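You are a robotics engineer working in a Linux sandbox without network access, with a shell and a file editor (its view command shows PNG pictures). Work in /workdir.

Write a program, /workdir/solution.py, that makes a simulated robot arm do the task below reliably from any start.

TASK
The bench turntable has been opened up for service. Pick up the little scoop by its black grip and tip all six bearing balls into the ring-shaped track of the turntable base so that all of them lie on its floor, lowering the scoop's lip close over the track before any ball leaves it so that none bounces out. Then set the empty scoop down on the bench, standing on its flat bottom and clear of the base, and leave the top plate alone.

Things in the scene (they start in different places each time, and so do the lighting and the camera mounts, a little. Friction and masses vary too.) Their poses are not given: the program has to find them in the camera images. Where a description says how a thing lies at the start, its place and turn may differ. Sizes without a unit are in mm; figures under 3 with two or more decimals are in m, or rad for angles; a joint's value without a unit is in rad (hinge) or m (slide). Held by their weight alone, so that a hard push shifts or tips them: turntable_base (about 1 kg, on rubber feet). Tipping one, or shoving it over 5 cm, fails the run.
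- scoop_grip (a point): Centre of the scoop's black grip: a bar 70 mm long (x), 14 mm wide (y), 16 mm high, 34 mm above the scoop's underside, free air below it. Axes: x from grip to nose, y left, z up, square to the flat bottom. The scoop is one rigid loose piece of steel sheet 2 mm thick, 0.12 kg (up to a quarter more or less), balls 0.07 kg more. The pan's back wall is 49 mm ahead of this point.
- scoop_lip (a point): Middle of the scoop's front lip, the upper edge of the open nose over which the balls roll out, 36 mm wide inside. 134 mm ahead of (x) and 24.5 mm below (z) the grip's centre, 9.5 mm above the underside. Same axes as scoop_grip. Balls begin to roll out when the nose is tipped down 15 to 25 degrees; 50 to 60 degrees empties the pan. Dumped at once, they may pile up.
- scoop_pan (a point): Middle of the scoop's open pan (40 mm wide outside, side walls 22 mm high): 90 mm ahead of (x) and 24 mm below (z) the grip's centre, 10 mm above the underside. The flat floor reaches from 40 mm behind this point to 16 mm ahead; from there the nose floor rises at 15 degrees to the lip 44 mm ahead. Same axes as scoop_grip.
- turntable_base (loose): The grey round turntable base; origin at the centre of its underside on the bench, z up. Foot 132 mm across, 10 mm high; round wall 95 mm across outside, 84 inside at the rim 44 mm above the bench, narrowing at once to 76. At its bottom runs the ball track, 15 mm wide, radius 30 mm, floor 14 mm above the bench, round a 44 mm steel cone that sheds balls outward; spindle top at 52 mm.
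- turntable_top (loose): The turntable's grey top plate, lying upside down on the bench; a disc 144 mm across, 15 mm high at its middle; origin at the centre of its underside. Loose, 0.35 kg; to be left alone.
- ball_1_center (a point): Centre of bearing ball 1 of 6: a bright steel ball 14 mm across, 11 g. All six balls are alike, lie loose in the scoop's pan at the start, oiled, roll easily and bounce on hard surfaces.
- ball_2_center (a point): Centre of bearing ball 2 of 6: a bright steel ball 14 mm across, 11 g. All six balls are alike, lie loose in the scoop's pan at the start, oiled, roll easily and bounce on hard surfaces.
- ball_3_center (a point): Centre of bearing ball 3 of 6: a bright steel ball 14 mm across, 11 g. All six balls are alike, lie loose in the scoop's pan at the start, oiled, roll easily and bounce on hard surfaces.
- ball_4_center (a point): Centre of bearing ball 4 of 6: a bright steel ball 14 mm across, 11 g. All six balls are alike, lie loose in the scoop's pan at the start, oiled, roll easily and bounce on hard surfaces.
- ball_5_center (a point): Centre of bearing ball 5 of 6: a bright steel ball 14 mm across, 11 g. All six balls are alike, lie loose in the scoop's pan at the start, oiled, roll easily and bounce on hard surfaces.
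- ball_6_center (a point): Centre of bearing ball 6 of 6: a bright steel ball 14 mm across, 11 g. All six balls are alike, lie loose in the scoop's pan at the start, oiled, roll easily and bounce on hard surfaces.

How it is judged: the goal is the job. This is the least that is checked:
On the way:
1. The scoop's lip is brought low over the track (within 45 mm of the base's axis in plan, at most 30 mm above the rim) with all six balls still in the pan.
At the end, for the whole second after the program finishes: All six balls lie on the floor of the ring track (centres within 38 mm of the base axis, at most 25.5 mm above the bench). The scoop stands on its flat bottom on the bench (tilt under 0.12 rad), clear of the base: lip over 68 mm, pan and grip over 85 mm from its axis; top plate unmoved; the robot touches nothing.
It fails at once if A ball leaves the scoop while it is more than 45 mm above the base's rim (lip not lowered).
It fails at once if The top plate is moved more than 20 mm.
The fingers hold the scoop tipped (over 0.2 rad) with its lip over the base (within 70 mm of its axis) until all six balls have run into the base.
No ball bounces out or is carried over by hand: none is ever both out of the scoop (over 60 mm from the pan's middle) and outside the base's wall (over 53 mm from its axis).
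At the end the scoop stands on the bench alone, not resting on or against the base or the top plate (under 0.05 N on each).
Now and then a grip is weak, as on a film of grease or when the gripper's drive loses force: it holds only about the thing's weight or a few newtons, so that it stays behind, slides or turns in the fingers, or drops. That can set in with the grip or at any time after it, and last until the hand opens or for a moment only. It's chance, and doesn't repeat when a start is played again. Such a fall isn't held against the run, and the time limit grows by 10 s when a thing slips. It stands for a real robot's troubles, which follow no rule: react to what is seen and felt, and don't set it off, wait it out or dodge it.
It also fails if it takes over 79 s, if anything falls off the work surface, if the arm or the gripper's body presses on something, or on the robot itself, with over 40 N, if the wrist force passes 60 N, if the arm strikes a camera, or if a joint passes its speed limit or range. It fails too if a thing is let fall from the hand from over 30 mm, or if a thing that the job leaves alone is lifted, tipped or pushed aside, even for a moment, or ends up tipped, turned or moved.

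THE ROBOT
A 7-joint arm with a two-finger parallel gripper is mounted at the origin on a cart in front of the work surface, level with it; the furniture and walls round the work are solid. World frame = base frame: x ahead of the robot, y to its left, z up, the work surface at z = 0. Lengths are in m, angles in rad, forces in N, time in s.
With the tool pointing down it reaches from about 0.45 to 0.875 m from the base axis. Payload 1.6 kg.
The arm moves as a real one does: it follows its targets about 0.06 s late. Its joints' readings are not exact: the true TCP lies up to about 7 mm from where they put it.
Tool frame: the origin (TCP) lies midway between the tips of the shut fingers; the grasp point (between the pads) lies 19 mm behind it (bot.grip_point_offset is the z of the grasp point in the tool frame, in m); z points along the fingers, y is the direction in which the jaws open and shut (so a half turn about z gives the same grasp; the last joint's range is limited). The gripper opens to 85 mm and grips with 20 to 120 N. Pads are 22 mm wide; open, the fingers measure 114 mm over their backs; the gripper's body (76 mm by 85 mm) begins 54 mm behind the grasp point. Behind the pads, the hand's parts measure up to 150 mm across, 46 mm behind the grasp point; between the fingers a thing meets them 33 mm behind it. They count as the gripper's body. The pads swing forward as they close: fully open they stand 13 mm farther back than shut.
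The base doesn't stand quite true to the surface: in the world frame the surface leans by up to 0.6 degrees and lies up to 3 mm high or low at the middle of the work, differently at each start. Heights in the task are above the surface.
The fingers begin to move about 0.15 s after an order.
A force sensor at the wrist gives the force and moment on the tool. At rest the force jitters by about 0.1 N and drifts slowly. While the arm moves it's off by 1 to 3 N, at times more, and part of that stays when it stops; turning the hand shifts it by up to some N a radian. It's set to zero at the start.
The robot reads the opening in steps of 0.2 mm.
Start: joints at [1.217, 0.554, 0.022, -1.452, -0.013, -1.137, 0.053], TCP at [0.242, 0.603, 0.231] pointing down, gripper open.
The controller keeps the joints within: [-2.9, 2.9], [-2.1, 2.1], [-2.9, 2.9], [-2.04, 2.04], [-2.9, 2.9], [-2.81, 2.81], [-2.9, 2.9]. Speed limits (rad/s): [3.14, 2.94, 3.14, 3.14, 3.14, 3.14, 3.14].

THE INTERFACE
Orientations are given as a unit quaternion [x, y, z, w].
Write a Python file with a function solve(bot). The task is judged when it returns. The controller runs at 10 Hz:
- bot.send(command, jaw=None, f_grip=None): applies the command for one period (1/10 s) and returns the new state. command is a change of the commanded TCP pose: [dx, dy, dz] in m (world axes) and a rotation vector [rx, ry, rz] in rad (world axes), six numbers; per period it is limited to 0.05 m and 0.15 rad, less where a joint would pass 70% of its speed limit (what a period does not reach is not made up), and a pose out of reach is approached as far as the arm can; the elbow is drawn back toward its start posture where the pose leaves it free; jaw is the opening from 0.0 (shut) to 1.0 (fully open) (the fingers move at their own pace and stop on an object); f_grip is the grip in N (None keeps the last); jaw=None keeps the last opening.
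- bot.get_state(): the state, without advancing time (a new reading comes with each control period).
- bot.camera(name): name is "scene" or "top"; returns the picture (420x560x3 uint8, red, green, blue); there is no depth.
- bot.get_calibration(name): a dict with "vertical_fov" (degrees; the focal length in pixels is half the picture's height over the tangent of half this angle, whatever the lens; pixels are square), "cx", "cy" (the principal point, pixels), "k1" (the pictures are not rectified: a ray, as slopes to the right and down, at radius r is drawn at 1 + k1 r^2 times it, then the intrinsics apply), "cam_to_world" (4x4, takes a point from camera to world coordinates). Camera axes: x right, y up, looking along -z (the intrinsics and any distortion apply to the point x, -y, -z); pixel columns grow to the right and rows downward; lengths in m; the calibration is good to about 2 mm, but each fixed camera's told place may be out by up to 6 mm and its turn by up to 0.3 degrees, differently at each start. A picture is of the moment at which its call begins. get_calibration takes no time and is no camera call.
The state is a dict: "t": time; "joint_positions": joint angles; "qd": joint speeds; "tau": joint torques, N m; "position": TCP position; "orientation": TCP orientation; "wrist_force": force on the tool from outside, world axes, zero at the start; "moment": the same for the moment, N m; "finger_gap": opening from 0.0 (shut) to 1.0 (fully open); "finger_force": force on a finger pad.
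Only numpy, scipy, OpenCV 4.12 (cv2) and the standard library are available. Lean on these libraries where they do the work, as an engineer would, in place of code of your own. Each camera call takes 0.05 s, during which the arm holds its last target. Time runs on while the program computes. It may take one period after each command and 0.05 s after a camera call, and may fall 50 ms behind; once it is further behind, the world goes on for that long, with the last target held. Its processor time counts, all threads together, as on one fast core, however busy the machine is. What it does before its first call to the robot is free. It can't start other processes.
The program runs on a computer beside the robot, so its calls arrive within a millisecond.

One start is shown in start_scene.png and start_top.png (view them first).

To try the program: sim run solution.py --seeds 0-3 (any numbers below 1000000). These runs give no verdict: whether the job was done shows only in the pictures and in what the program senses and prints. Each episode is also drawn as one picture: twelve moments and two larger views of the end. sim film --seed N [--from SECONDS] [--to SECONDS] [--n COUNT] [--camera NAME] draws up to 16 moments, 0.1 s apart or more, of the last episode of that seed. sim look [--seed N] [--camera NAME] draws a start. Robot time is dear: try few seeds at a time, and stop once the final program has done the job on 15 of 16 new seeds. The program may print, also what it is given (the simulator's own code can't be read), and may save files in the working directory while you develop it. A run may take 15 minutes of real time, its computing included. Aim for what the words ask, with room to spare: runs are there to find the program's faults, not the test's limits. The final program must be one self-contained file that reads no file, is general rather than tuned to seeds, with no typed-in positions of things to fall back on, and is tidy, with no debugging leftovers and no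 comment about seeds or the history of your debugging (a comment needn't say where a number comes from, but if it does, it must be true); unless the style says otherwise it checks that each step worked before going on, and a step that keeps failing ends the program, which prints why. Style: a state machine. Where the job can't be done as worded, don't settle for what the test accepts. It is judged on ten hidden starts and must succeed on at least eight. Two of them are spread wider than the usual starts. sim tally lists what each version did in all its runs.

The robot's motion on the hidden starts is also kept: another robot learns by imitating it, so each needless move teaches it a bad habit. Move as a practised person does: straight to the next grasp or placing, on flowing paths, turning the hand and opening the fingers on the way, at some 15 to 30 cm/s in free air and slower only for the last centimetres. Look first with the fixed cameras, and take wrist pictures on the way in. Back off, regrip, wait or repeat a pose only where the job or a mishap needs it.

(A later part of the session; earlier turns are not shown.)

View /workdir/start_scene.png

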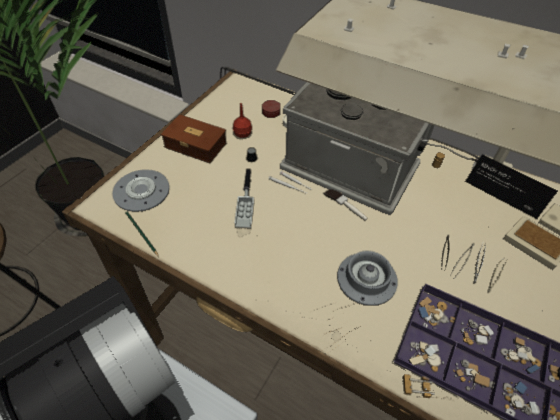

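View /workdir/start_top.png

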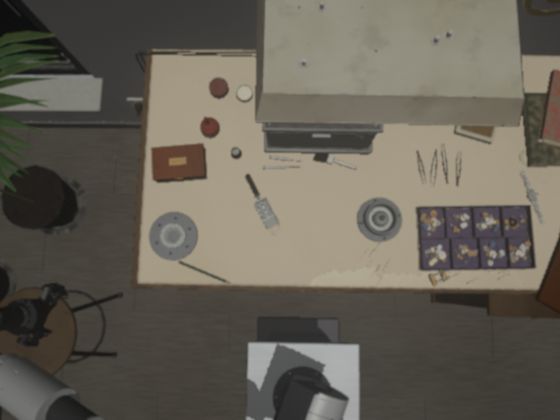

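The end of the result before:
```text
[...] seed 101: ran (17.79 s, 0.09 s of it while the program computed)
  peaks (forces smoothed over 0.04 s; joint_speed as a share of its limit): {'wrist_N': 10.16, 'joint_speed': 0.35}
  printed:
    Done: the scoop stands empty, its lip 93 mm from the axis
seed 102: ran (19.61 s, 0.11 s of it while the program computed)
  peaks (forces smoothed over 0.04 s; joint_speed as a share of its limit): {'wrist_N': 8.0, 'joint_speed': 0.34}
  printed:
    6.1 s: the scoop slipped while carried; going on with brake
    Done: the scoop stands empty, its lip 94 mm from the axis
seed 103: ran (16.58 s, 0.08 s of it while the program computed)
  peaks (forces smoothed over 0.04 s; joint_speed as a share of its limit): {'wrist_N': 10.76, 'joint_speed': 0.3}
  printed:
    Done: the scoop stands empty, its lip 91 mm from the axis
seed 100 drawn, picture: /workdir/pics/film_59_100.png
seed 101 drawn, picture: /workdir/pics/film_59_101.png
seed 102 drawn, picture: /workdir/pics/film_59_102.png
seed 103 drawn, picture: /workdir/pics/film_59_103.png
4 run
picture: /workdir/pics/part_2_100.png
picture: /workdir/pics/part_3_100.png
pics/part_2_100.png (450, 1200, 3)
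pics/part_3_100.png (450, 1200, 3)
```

```bash
cd /workdir; cat > ends.py <<'E'
import cv2,sys,glob,numpy as np
def base(im,top):
    f=im.astype(np.float32); x0,x1,y0,y1=(200,470,180,300) if top else (160,470,170,350)
    b=np.median(f[y0:y1,x0:x1].reshape(-1,3),0); r=f/b; st=np.float32((r[...,0]-r[...,1:].mean(-1))/(r.mean(-1)+.1)>.06)
    u=np.arange(-42,43); best=None
    for R in ((24,) if top else (26,30,33)):
        rr=np.hypot(u[:,None]*(1 if top else 1.12),u); a=rr<R; o=(rr>R+2)&(rr<R+7)
        s=cv2.filter2D(st,-1,a/a.sum()-.6*o/o.sum())[y0:y1,x0+15:x1]; k=np.unravel_index(s.argmax(),s.shape)
        if best is None or s[k]>best[0]: best=(s[k],k[1]+x0+15,k[0]+y0)
    return best[1:]
T=[]
for sd in sys.argv[1:]:
    im=cv2.imread(sorted(glob.glob('pics/film_*_%s.png'%sd))[-1]); t,s=im[-450:,:600],im[-450:,600:]; o=[cv2.putText(s[130:400,100:500].copy(),sd,(5,25),0,.8,(0,0,255),2)]
    for p,top,k in ((t,1,6),(s,0,5)):
        x,y=base(p,top); o.append(cv2.warpAffine(p,np.float32([[k,0,135-k*x],[0,k,135-k*(y-(0 if top else 6))]]),(270,270),flags=cv2.INTER_LANCZOS4))
    T.append(np.hstack(o))
cv2.imwrite('t.png',np.vstack([np.hstack(T[i:i+2]) for i in range(0,len(T),2)]))
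E
python3 ends.py 100 101 102 103
```

View /workdir/t.png

View /workdir/pics/film_59_102.png

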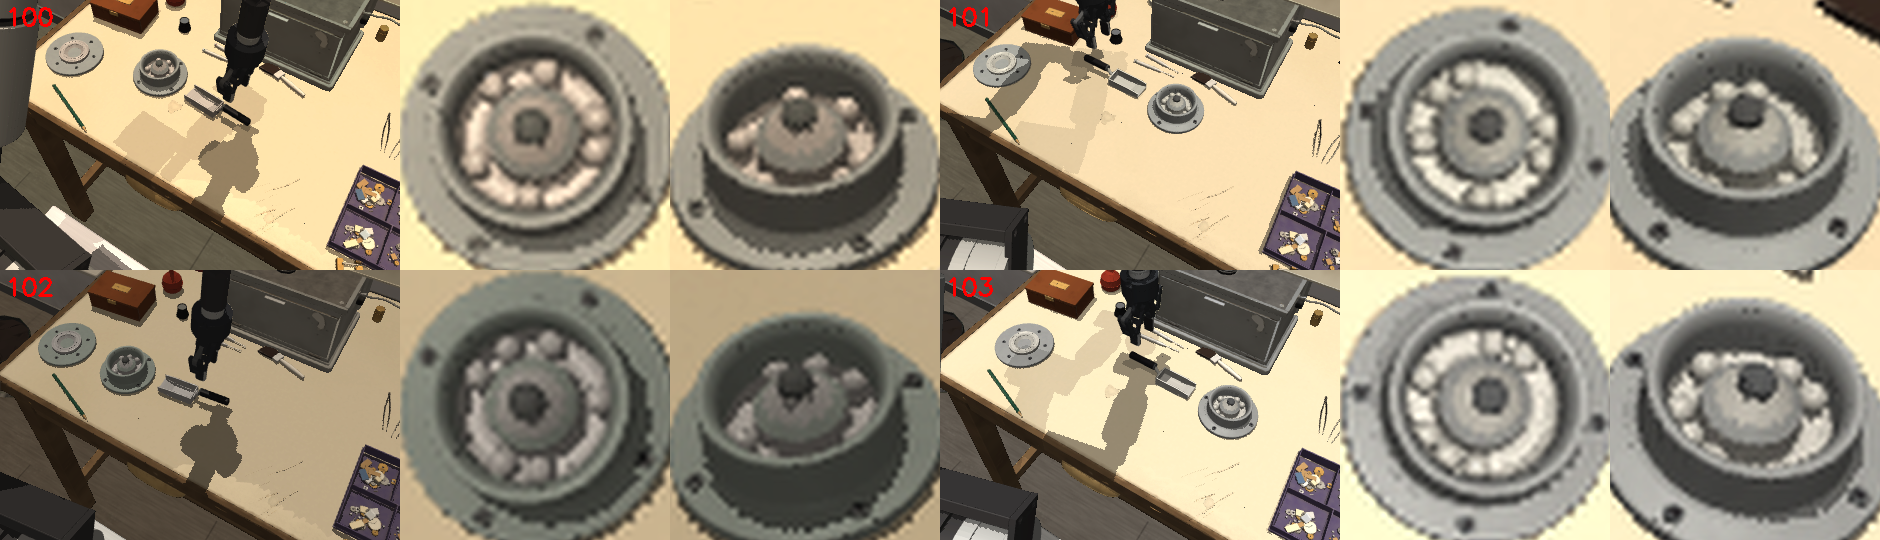

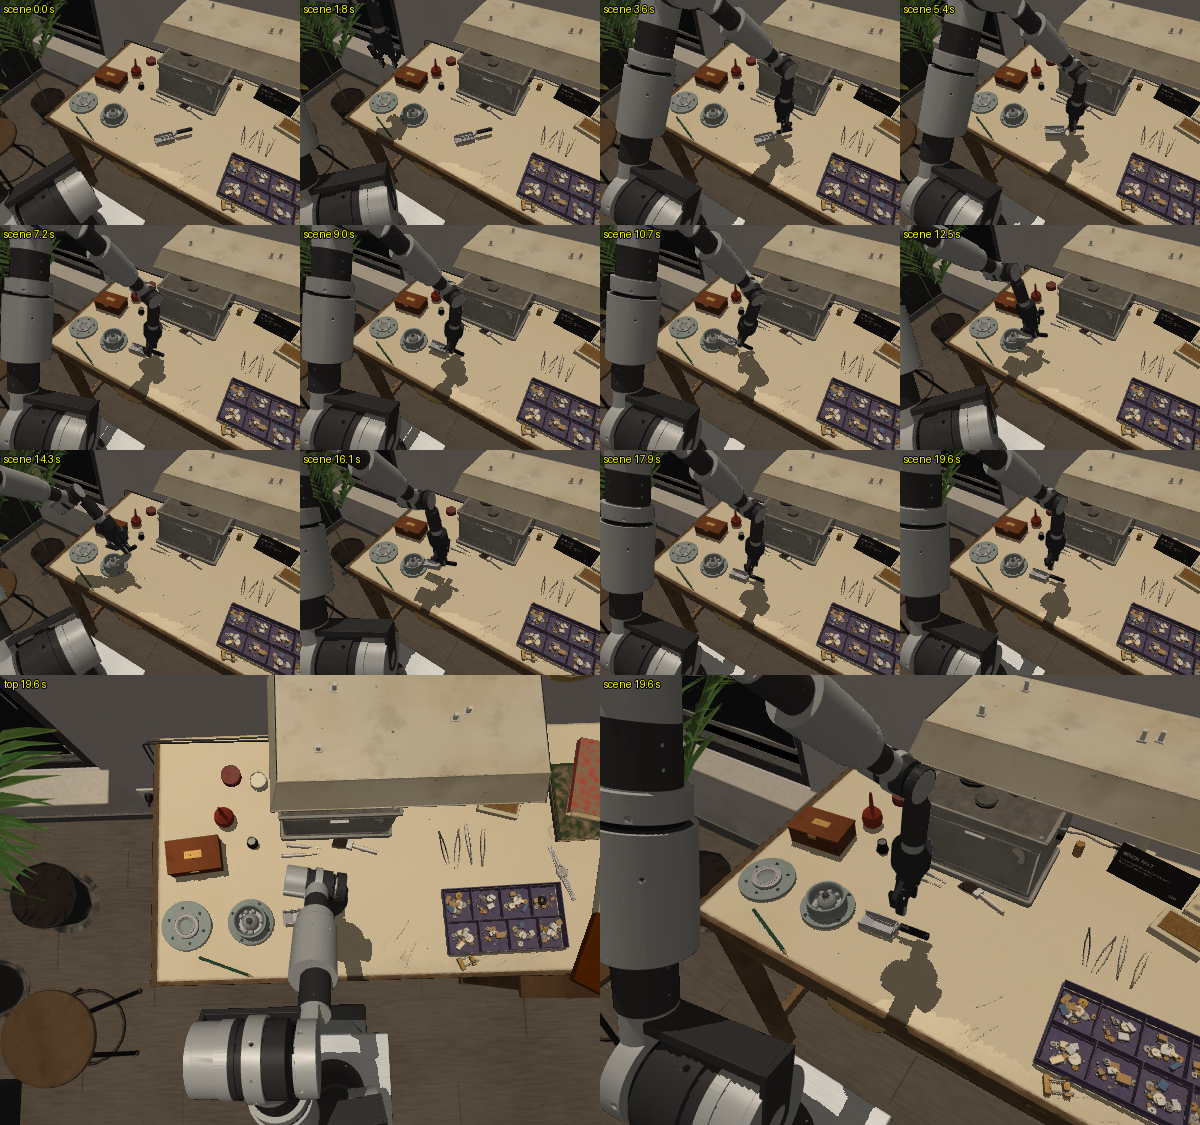

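```bash
cd /workdir; sim run solution.py --seeds 104-109 | tee -a final.log | grep -v drawn; python3 ends.py 104 105 106 107 108 109
```

View /workdir/t.png

```text
seed 104: ran (18.0 s)
  peaks (forces smoothed over 0.04 s; joint_speed as a share of its limit): {'wrist_N': 11.93, 'joint_speed': 0.38}
  printed:
    Done: the scoop stands empty, its lip 91 mm from the axis
seed 105: ran (28.07 s, 0.07 s of it while the program computed)
  peaks (forces smoothed over 0.04 s; joint_speed as a share of its limit): {'wrist_N': 7.93, 'joint_speed': 0.3}
  printed:
    5.1 s: the scoop slipped while carried; going on with brake
    6.1 s: the scoop is not between the fingers; going on with clear_view
    11.1 s: there are balls in the pan; going on with plan
    Done: the scoop stands empty, its lip 93 mm from the axis
seed 106: ran (16.55 s, 0.05 s of it while the program computed)
  peaks (forces smoothed over 0.04 s; joint_speed as a share of its limit): {'wrist_N': 8.47, 'joint_speed': 0.28}
  printed:
    Done: the scoop stands empty, its lip 92 mm from the axis
seed 107: ran (18.77 s, 0.07 s of it while the program computed)
  peaks (forces smoothed over 0.04 s; joint_speed as a share of its limit): {'wrist_N': 9.67, 'joint_speed': 0.42}
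  printed:
    Done: the scoop stands empty, its lip 90 mm from the axis
seed 108: ran (18.96 s, 0.06 s of it while the program computed)
  peaks (forces smoothed over 0.04 s; joint_speed as a share of its limit): {'wrist_N': 6.14, 'joint_speed': 0.36}
  printed:
    Done: the scoop stands empty, its lip 91 mm from the axis
seed 109: ran (16.15 s, 0.15 s of it while the program computed)
  peaks (forces smoothed over 0.04 s; joint_speed as a share of its limit): {'wrist_N': 7.5, 'joint_speed': 0.3}
  printed:
    Done: the scoop stands empty, its lip 92 mm from the axis
6 run
```

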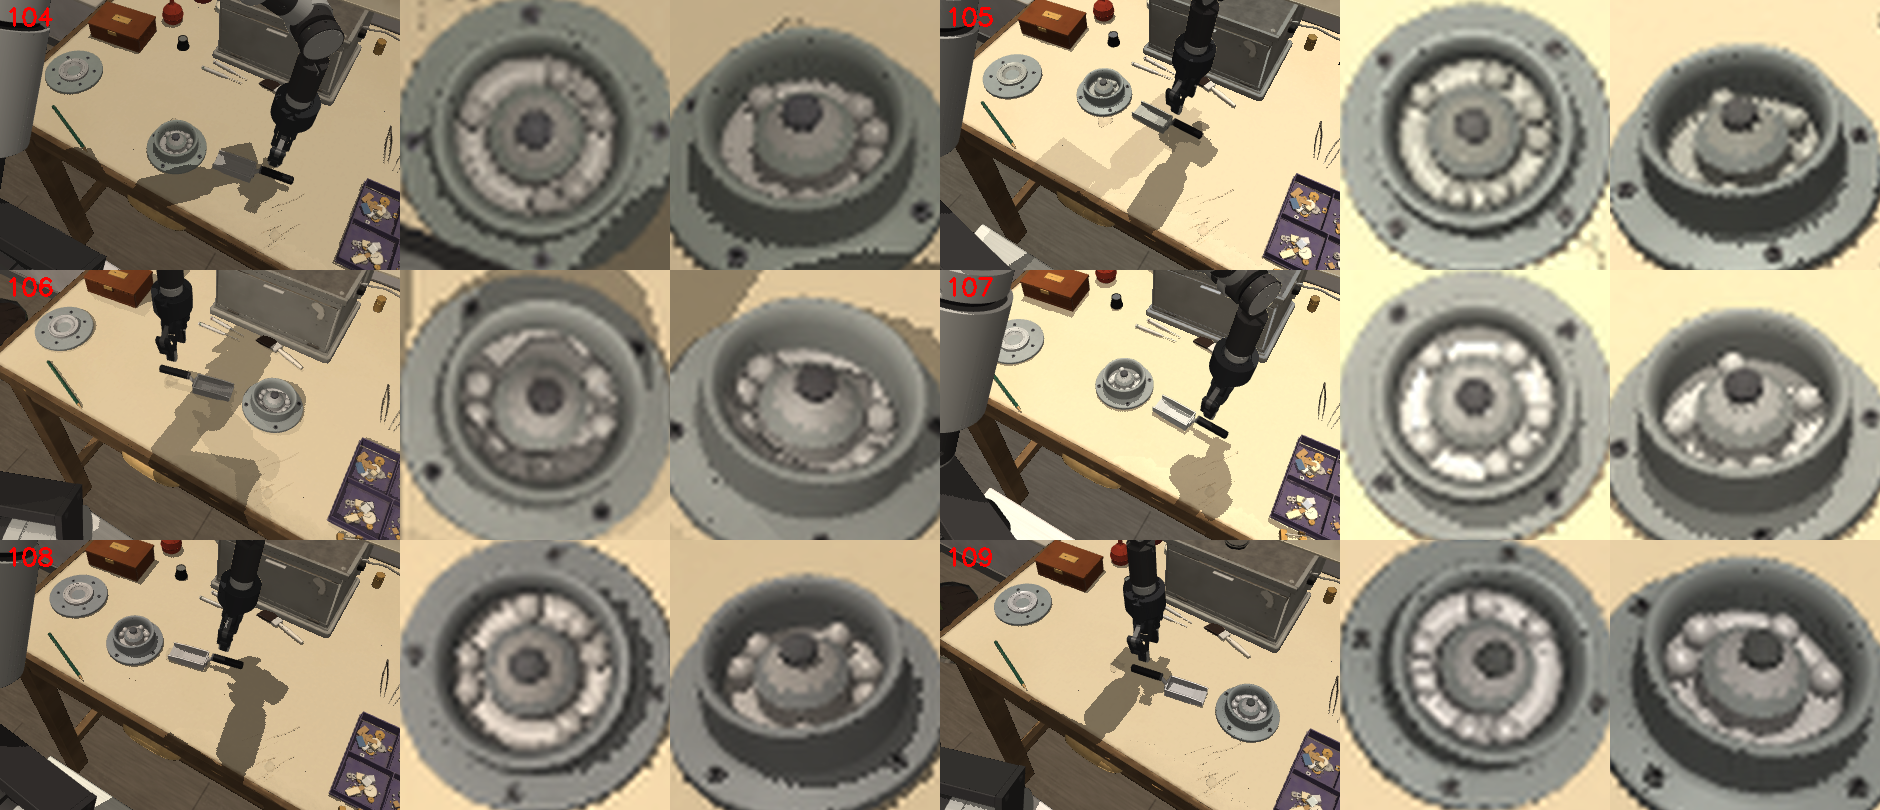

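```bash
cd /workdir; sim film --seed 105 --from 4.3 --to 6.5 --n 12; python3 -c "
import cv2,glob,numpy as np
f=sorted(glob.glob('pics/part*_105.png'))[-1]; im=cv2.imread(f); print(im.shape); h=im.shape[0]//3
T=[np.vstack([cv2.resize(im[r*h:r*h+12,c*300:c*300+150],(450,36)),cv2.resize(im[r*h+95:r*h+180,c*300+130:c*300+250],(450,320),interpolation=cv2.INTER_CUBIC)]) for r in range(3) for c in range(4)]
cv2.imwrite('t.png',np.vstack([np.hstack(T[i:i+4]) for i in (0,4,8)]))"
```

View /workdir/t.png

```text
picture: /workdir/pics/part_4_105.png
(675, 1200, 3)
```

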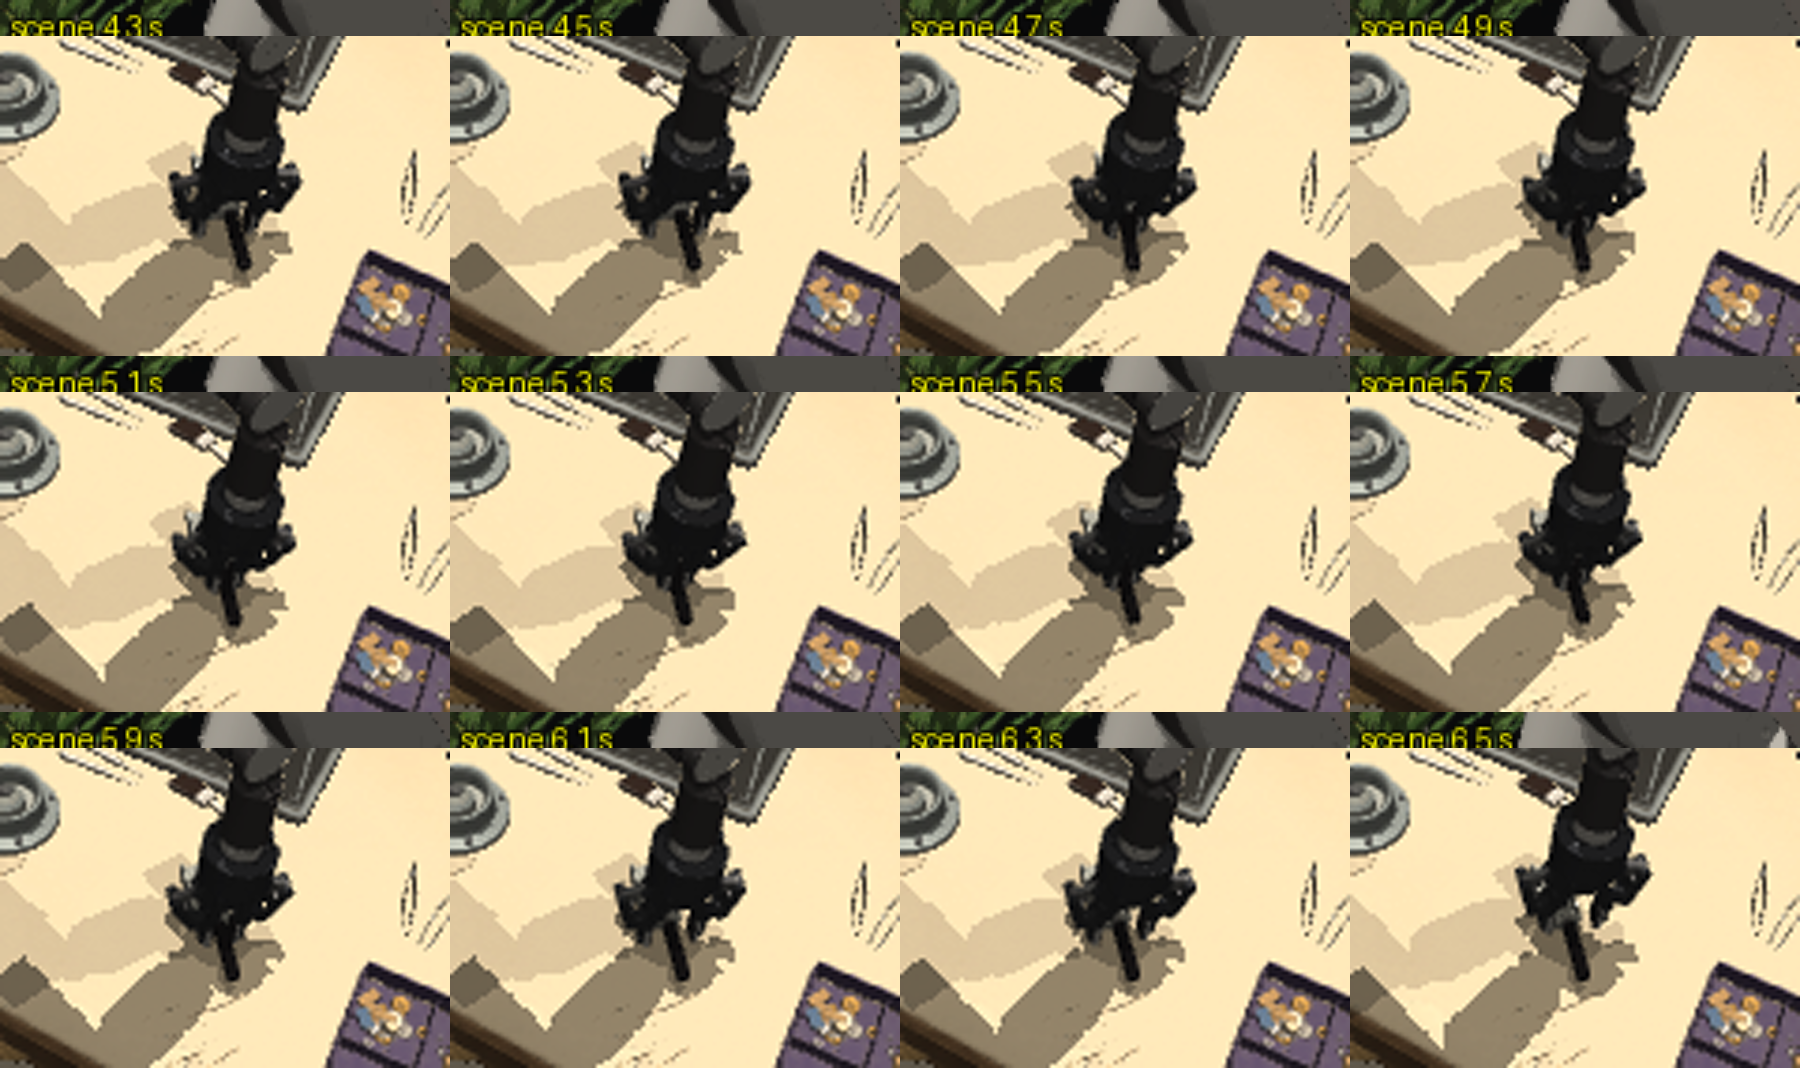

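```bash
cd /workdir; sim run solution.py --seeds 110-115 | tee -a final.log | grep -v drawn; python3 ends.py 110 111 112 113 114 115; sim tally | tail -20
```

View /workdir/t.png

```text
seed 110: ran (17.81 s, 0.11 s of it while the program computed)
  peaks (forces smoothed over 0.04 s; joint_speed as a share of its limit): {'wrist_N': 8.79, 'joint_speed': 0.41}
  printed:
    Done: the scoop stands empty, its lip 91 mm from the axis
seed 111: ran (18.72 s, 0.12 s of it while the program computed)
  peaks (forces smoothed over 0.04 s; joint_speed as a share of its limit): {'wrist_N': 10.36, 'joint_speed': 0.37}
  printed:
    Done: the scoop stands empty, its lip 91 mm from the axis
seed 112: ran (18.22 s, 0.12 s of it while the program computed)
  peaks (forces smoothed over 0.04 s; joint_speed as a share of its limit): {'wrist_N': 7.27, 'joint_speed': 0.43}
  printed:
    Done: the scoop stands empty, its lip 93 mm from the axis
seed 113: ran (16.61 s, 0.11 s of it while the program computed)
  peaks (forces smoothed over 0.04 s; joint_speed as a share of its limit): {'wrist_N': 11.73, 'joint_speed': 0.38}
  printed:
    Done: the scoop stands empty, its lip 91 mm from the axis
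seed 114: ran (17.79 s, 0.09 s of it while the program computed)
  peaks (forces smoothed over 0.04 s; joint_speed as a share of its limit): {'wrist_N': 9.83, 'joint_speed': 0.5}
  printed:
    Done: the scoop stands empty, its lip 93 mm from the axis
seed 115: ran (17.11 s, 0.11 s of it while the program computed)
  peaks (forces smoothed over 0.04 s; joint_speed as a share of its limit): {'wrist_N': 6.64, 'joint_speed': 0.33}
  printed:
    Done: the scoop stands empty, its lip 93 mm from the axis
6 run
version 1, capture.py: 2 runs, on seeds 0-1; peak wrist force 0 N, highest fall 0 mm, largest shift of a thing to be left alone 0 mm
version 2, capture.py: 22 runs, on seeds 2-23; peak wrist force 0 N, highest fall 0 mm, largest shift of a thing to be left alone 0 mm
version 3, kin_probe.py: 1 runs, on seeds 0; peak wrist force 1 N, highest fall 0 mm, largest shift of a thing to be left alone 0 mm
version 4, dev.py: 3 runs, on seeds 0-2; peak wrist force 36 N, highest fall 14 mm, largest shift of a thing to be left alone 0 mm
version 5, dev.py: 6 runs, on seeds 3-8; peak wrist force 10 N, highest fall 21 mm, largest shift of a thing to be left alone 0 mm
version 6, dev.py: 6 runs, on seeds 9-14; peak wrist force 16 N, highest fall 18 mm, largest shift of a thing to be left alone 0 mm
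version 7, devf.py: 4 runs, on seeds 15-18; peak wrist force 64 N, highest fall 21 mm, largest shift of a thing to be left alone 0 mm
version 8, devf.py: 5 runs, on seeds 17-21; peak wrist force 17 N, highest fall 17 mm, largest shift of a thing to be left alone 0 mm
version 9, devf.py: 4 runs, on seeds 2,18,22-23; peak wrist force 26 N, highest fall 23 mm, largest shift of a thing to be left alone 0 mm
version 10, devf.py: 2 runs, on seeds 6-7; peak wrist force 14 N, highest fall 20 mm, largest shift of a thing to be left alone 0 mm
version 11, solution.py as it stands: 16 runs, on seeds 100-115; peak wrist force 12 N, highest fall 20 mm, largest shift of a thing to be left alone 0 mm
```

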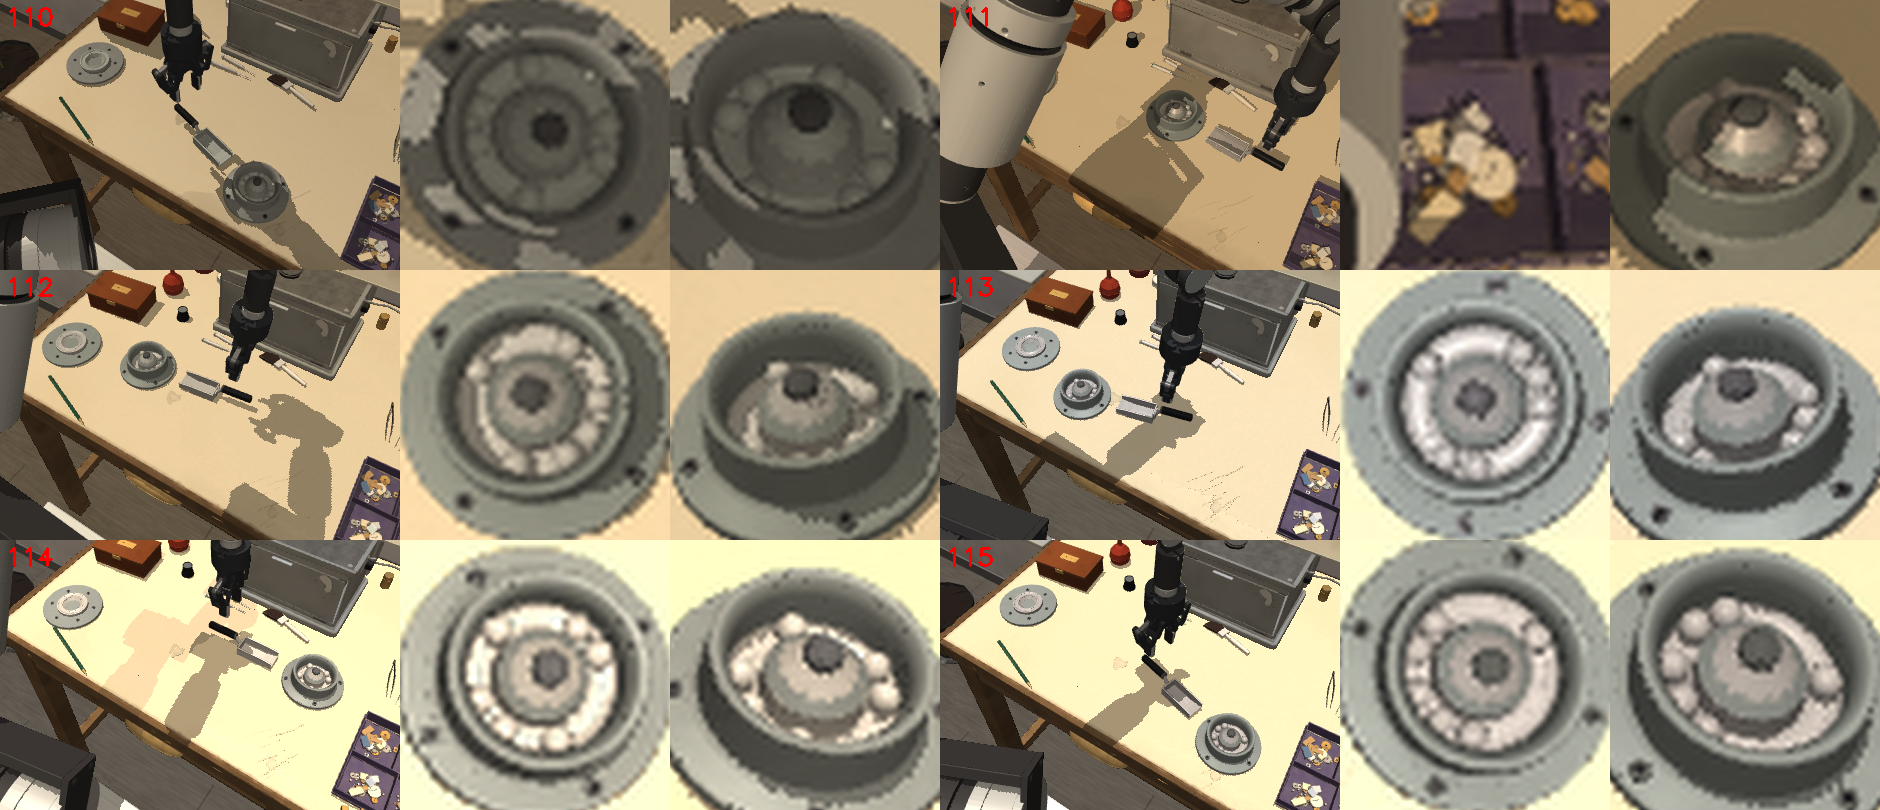

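```bash
cd /workdir; python3 - <<'E'
import cv2,glob,numpy as np
o=[]
for sd in (110,111):
    im=cv2.imread(glob.glob('pics/film_*_%d.png'%sd)[-1]); t=im[-450:,:600][170:310,270:480]; s=im[-450:,600:][195:335,270:480] if sd==111 else im[-450:,600:][240:380,240:450]
    o.append(np.hstack([cv2.resize(cv2.convertScaleAbs(x,alpha=3.0 if sd==110 else 1.8,beta=-110 if sd==110 else -40),None,fx=4.4,fy=4.4,interpolation=cv2.INTER_LANCZOS4) for x in (t,s)]))
cv2.imwrite('t.png',np.vstack(o))
E
mkdir -p dev; mv an*.py capture.py crops.py dev.py devf.py ends.py fault* fitkin.py force.py go*.sh ids.txt kin_probe.py mont.py percep.py plot.py rec.py show.py touch.py tp.py util.py m?.png c.png p.png r.png z*.png *.log data old dev/; grep -n "DBG\|seed\|open(" solution.py; ls
```

View /workdir/t.png

```text
dev
pics
solution.py
start_scene.png
start_top.png
t.png
```

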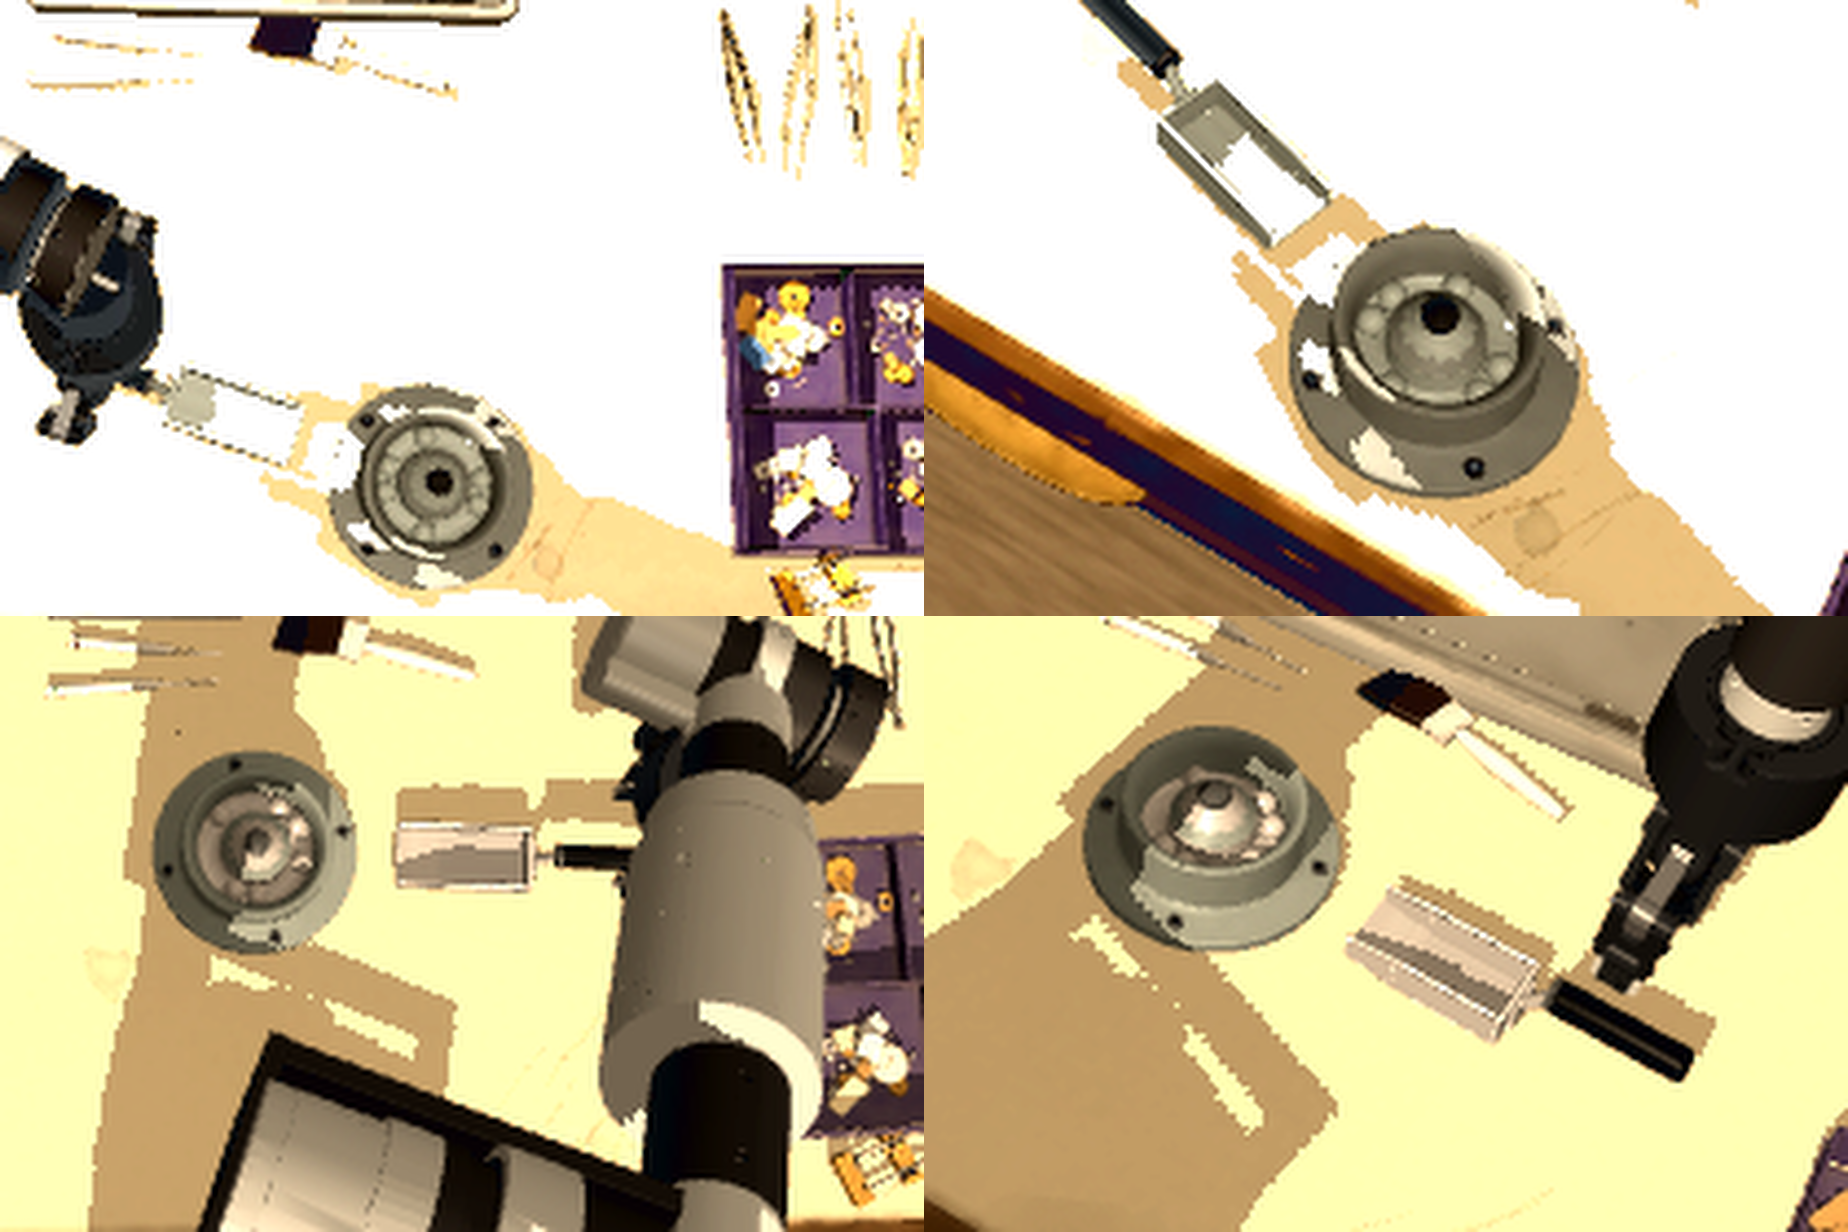

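```bash
cd /workdir && rm -f t.png && ls && sim tally | tail -25
```

```text
dev
pics
solution.py
start_scene.png
start_top.png
version 1, capture.py: 2 runs, on seeds 0-1; peak wrist force 0 N, highest fall 0 mm, largest shift of a thing to be left alone 0 mm
version 2, capture.py: 22 runs, on seeds 2-23; peak wrist force 0 N, highest fall 0 mm, largest shift of a thing to be left alone 0 mm
version 3, kin_probe.py: 1 runs, on seeds 0; peak wrist force 1 N, highest fall 0 mm, largest shift of a thing to be left alone 0 mm
version 4, dev.py: 3 runs, on seeds 0-2; peak wrist force 36 N, highest fall 14 mm, largest shift of a thing to be left alone 0 mm
version 5, dev.py: 6 runs, on seeds 3-8; peak wrist force 10 N, highest fall 21 mm, largest shift of a thing to be left alone 0 mm
version 6, dev.py: 6 runs, on seeds 9-14; peak wrist force 16 N, highest fall 18 mm, largest shift of a thing to be left alone 0 mm
version 7, devf.py: 4 runs, on seeds 15-18; peak wrist force 64 N, highest fall 21 mm, largest shift of a thing to be left alone 0 mm
version 8, devf.py: 5 runs, on seeds 17-21; peak wrist force 17 N, highest fall 17 mm, largest shift of a thing to be left alone 0 mm
version 9, devf.py: 4 runs, on seeds 2,18,22-23; peak wrist force 26 N, highest fall 23 mm, largest shift of a thing to be left alone 0 mm
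version 10, devf.py: 2 runs, on seeds 6-7; peak wrist force 14 N, highest fall 20 mm, largest shift of a thing to be left alone 0 mm
version 11, solution.py as it stands: 16 runs, on seeds 100-115; peak wrist force 12 N, highest fall 20 mm, largest shift of a thing to be left alone 0 mm
```

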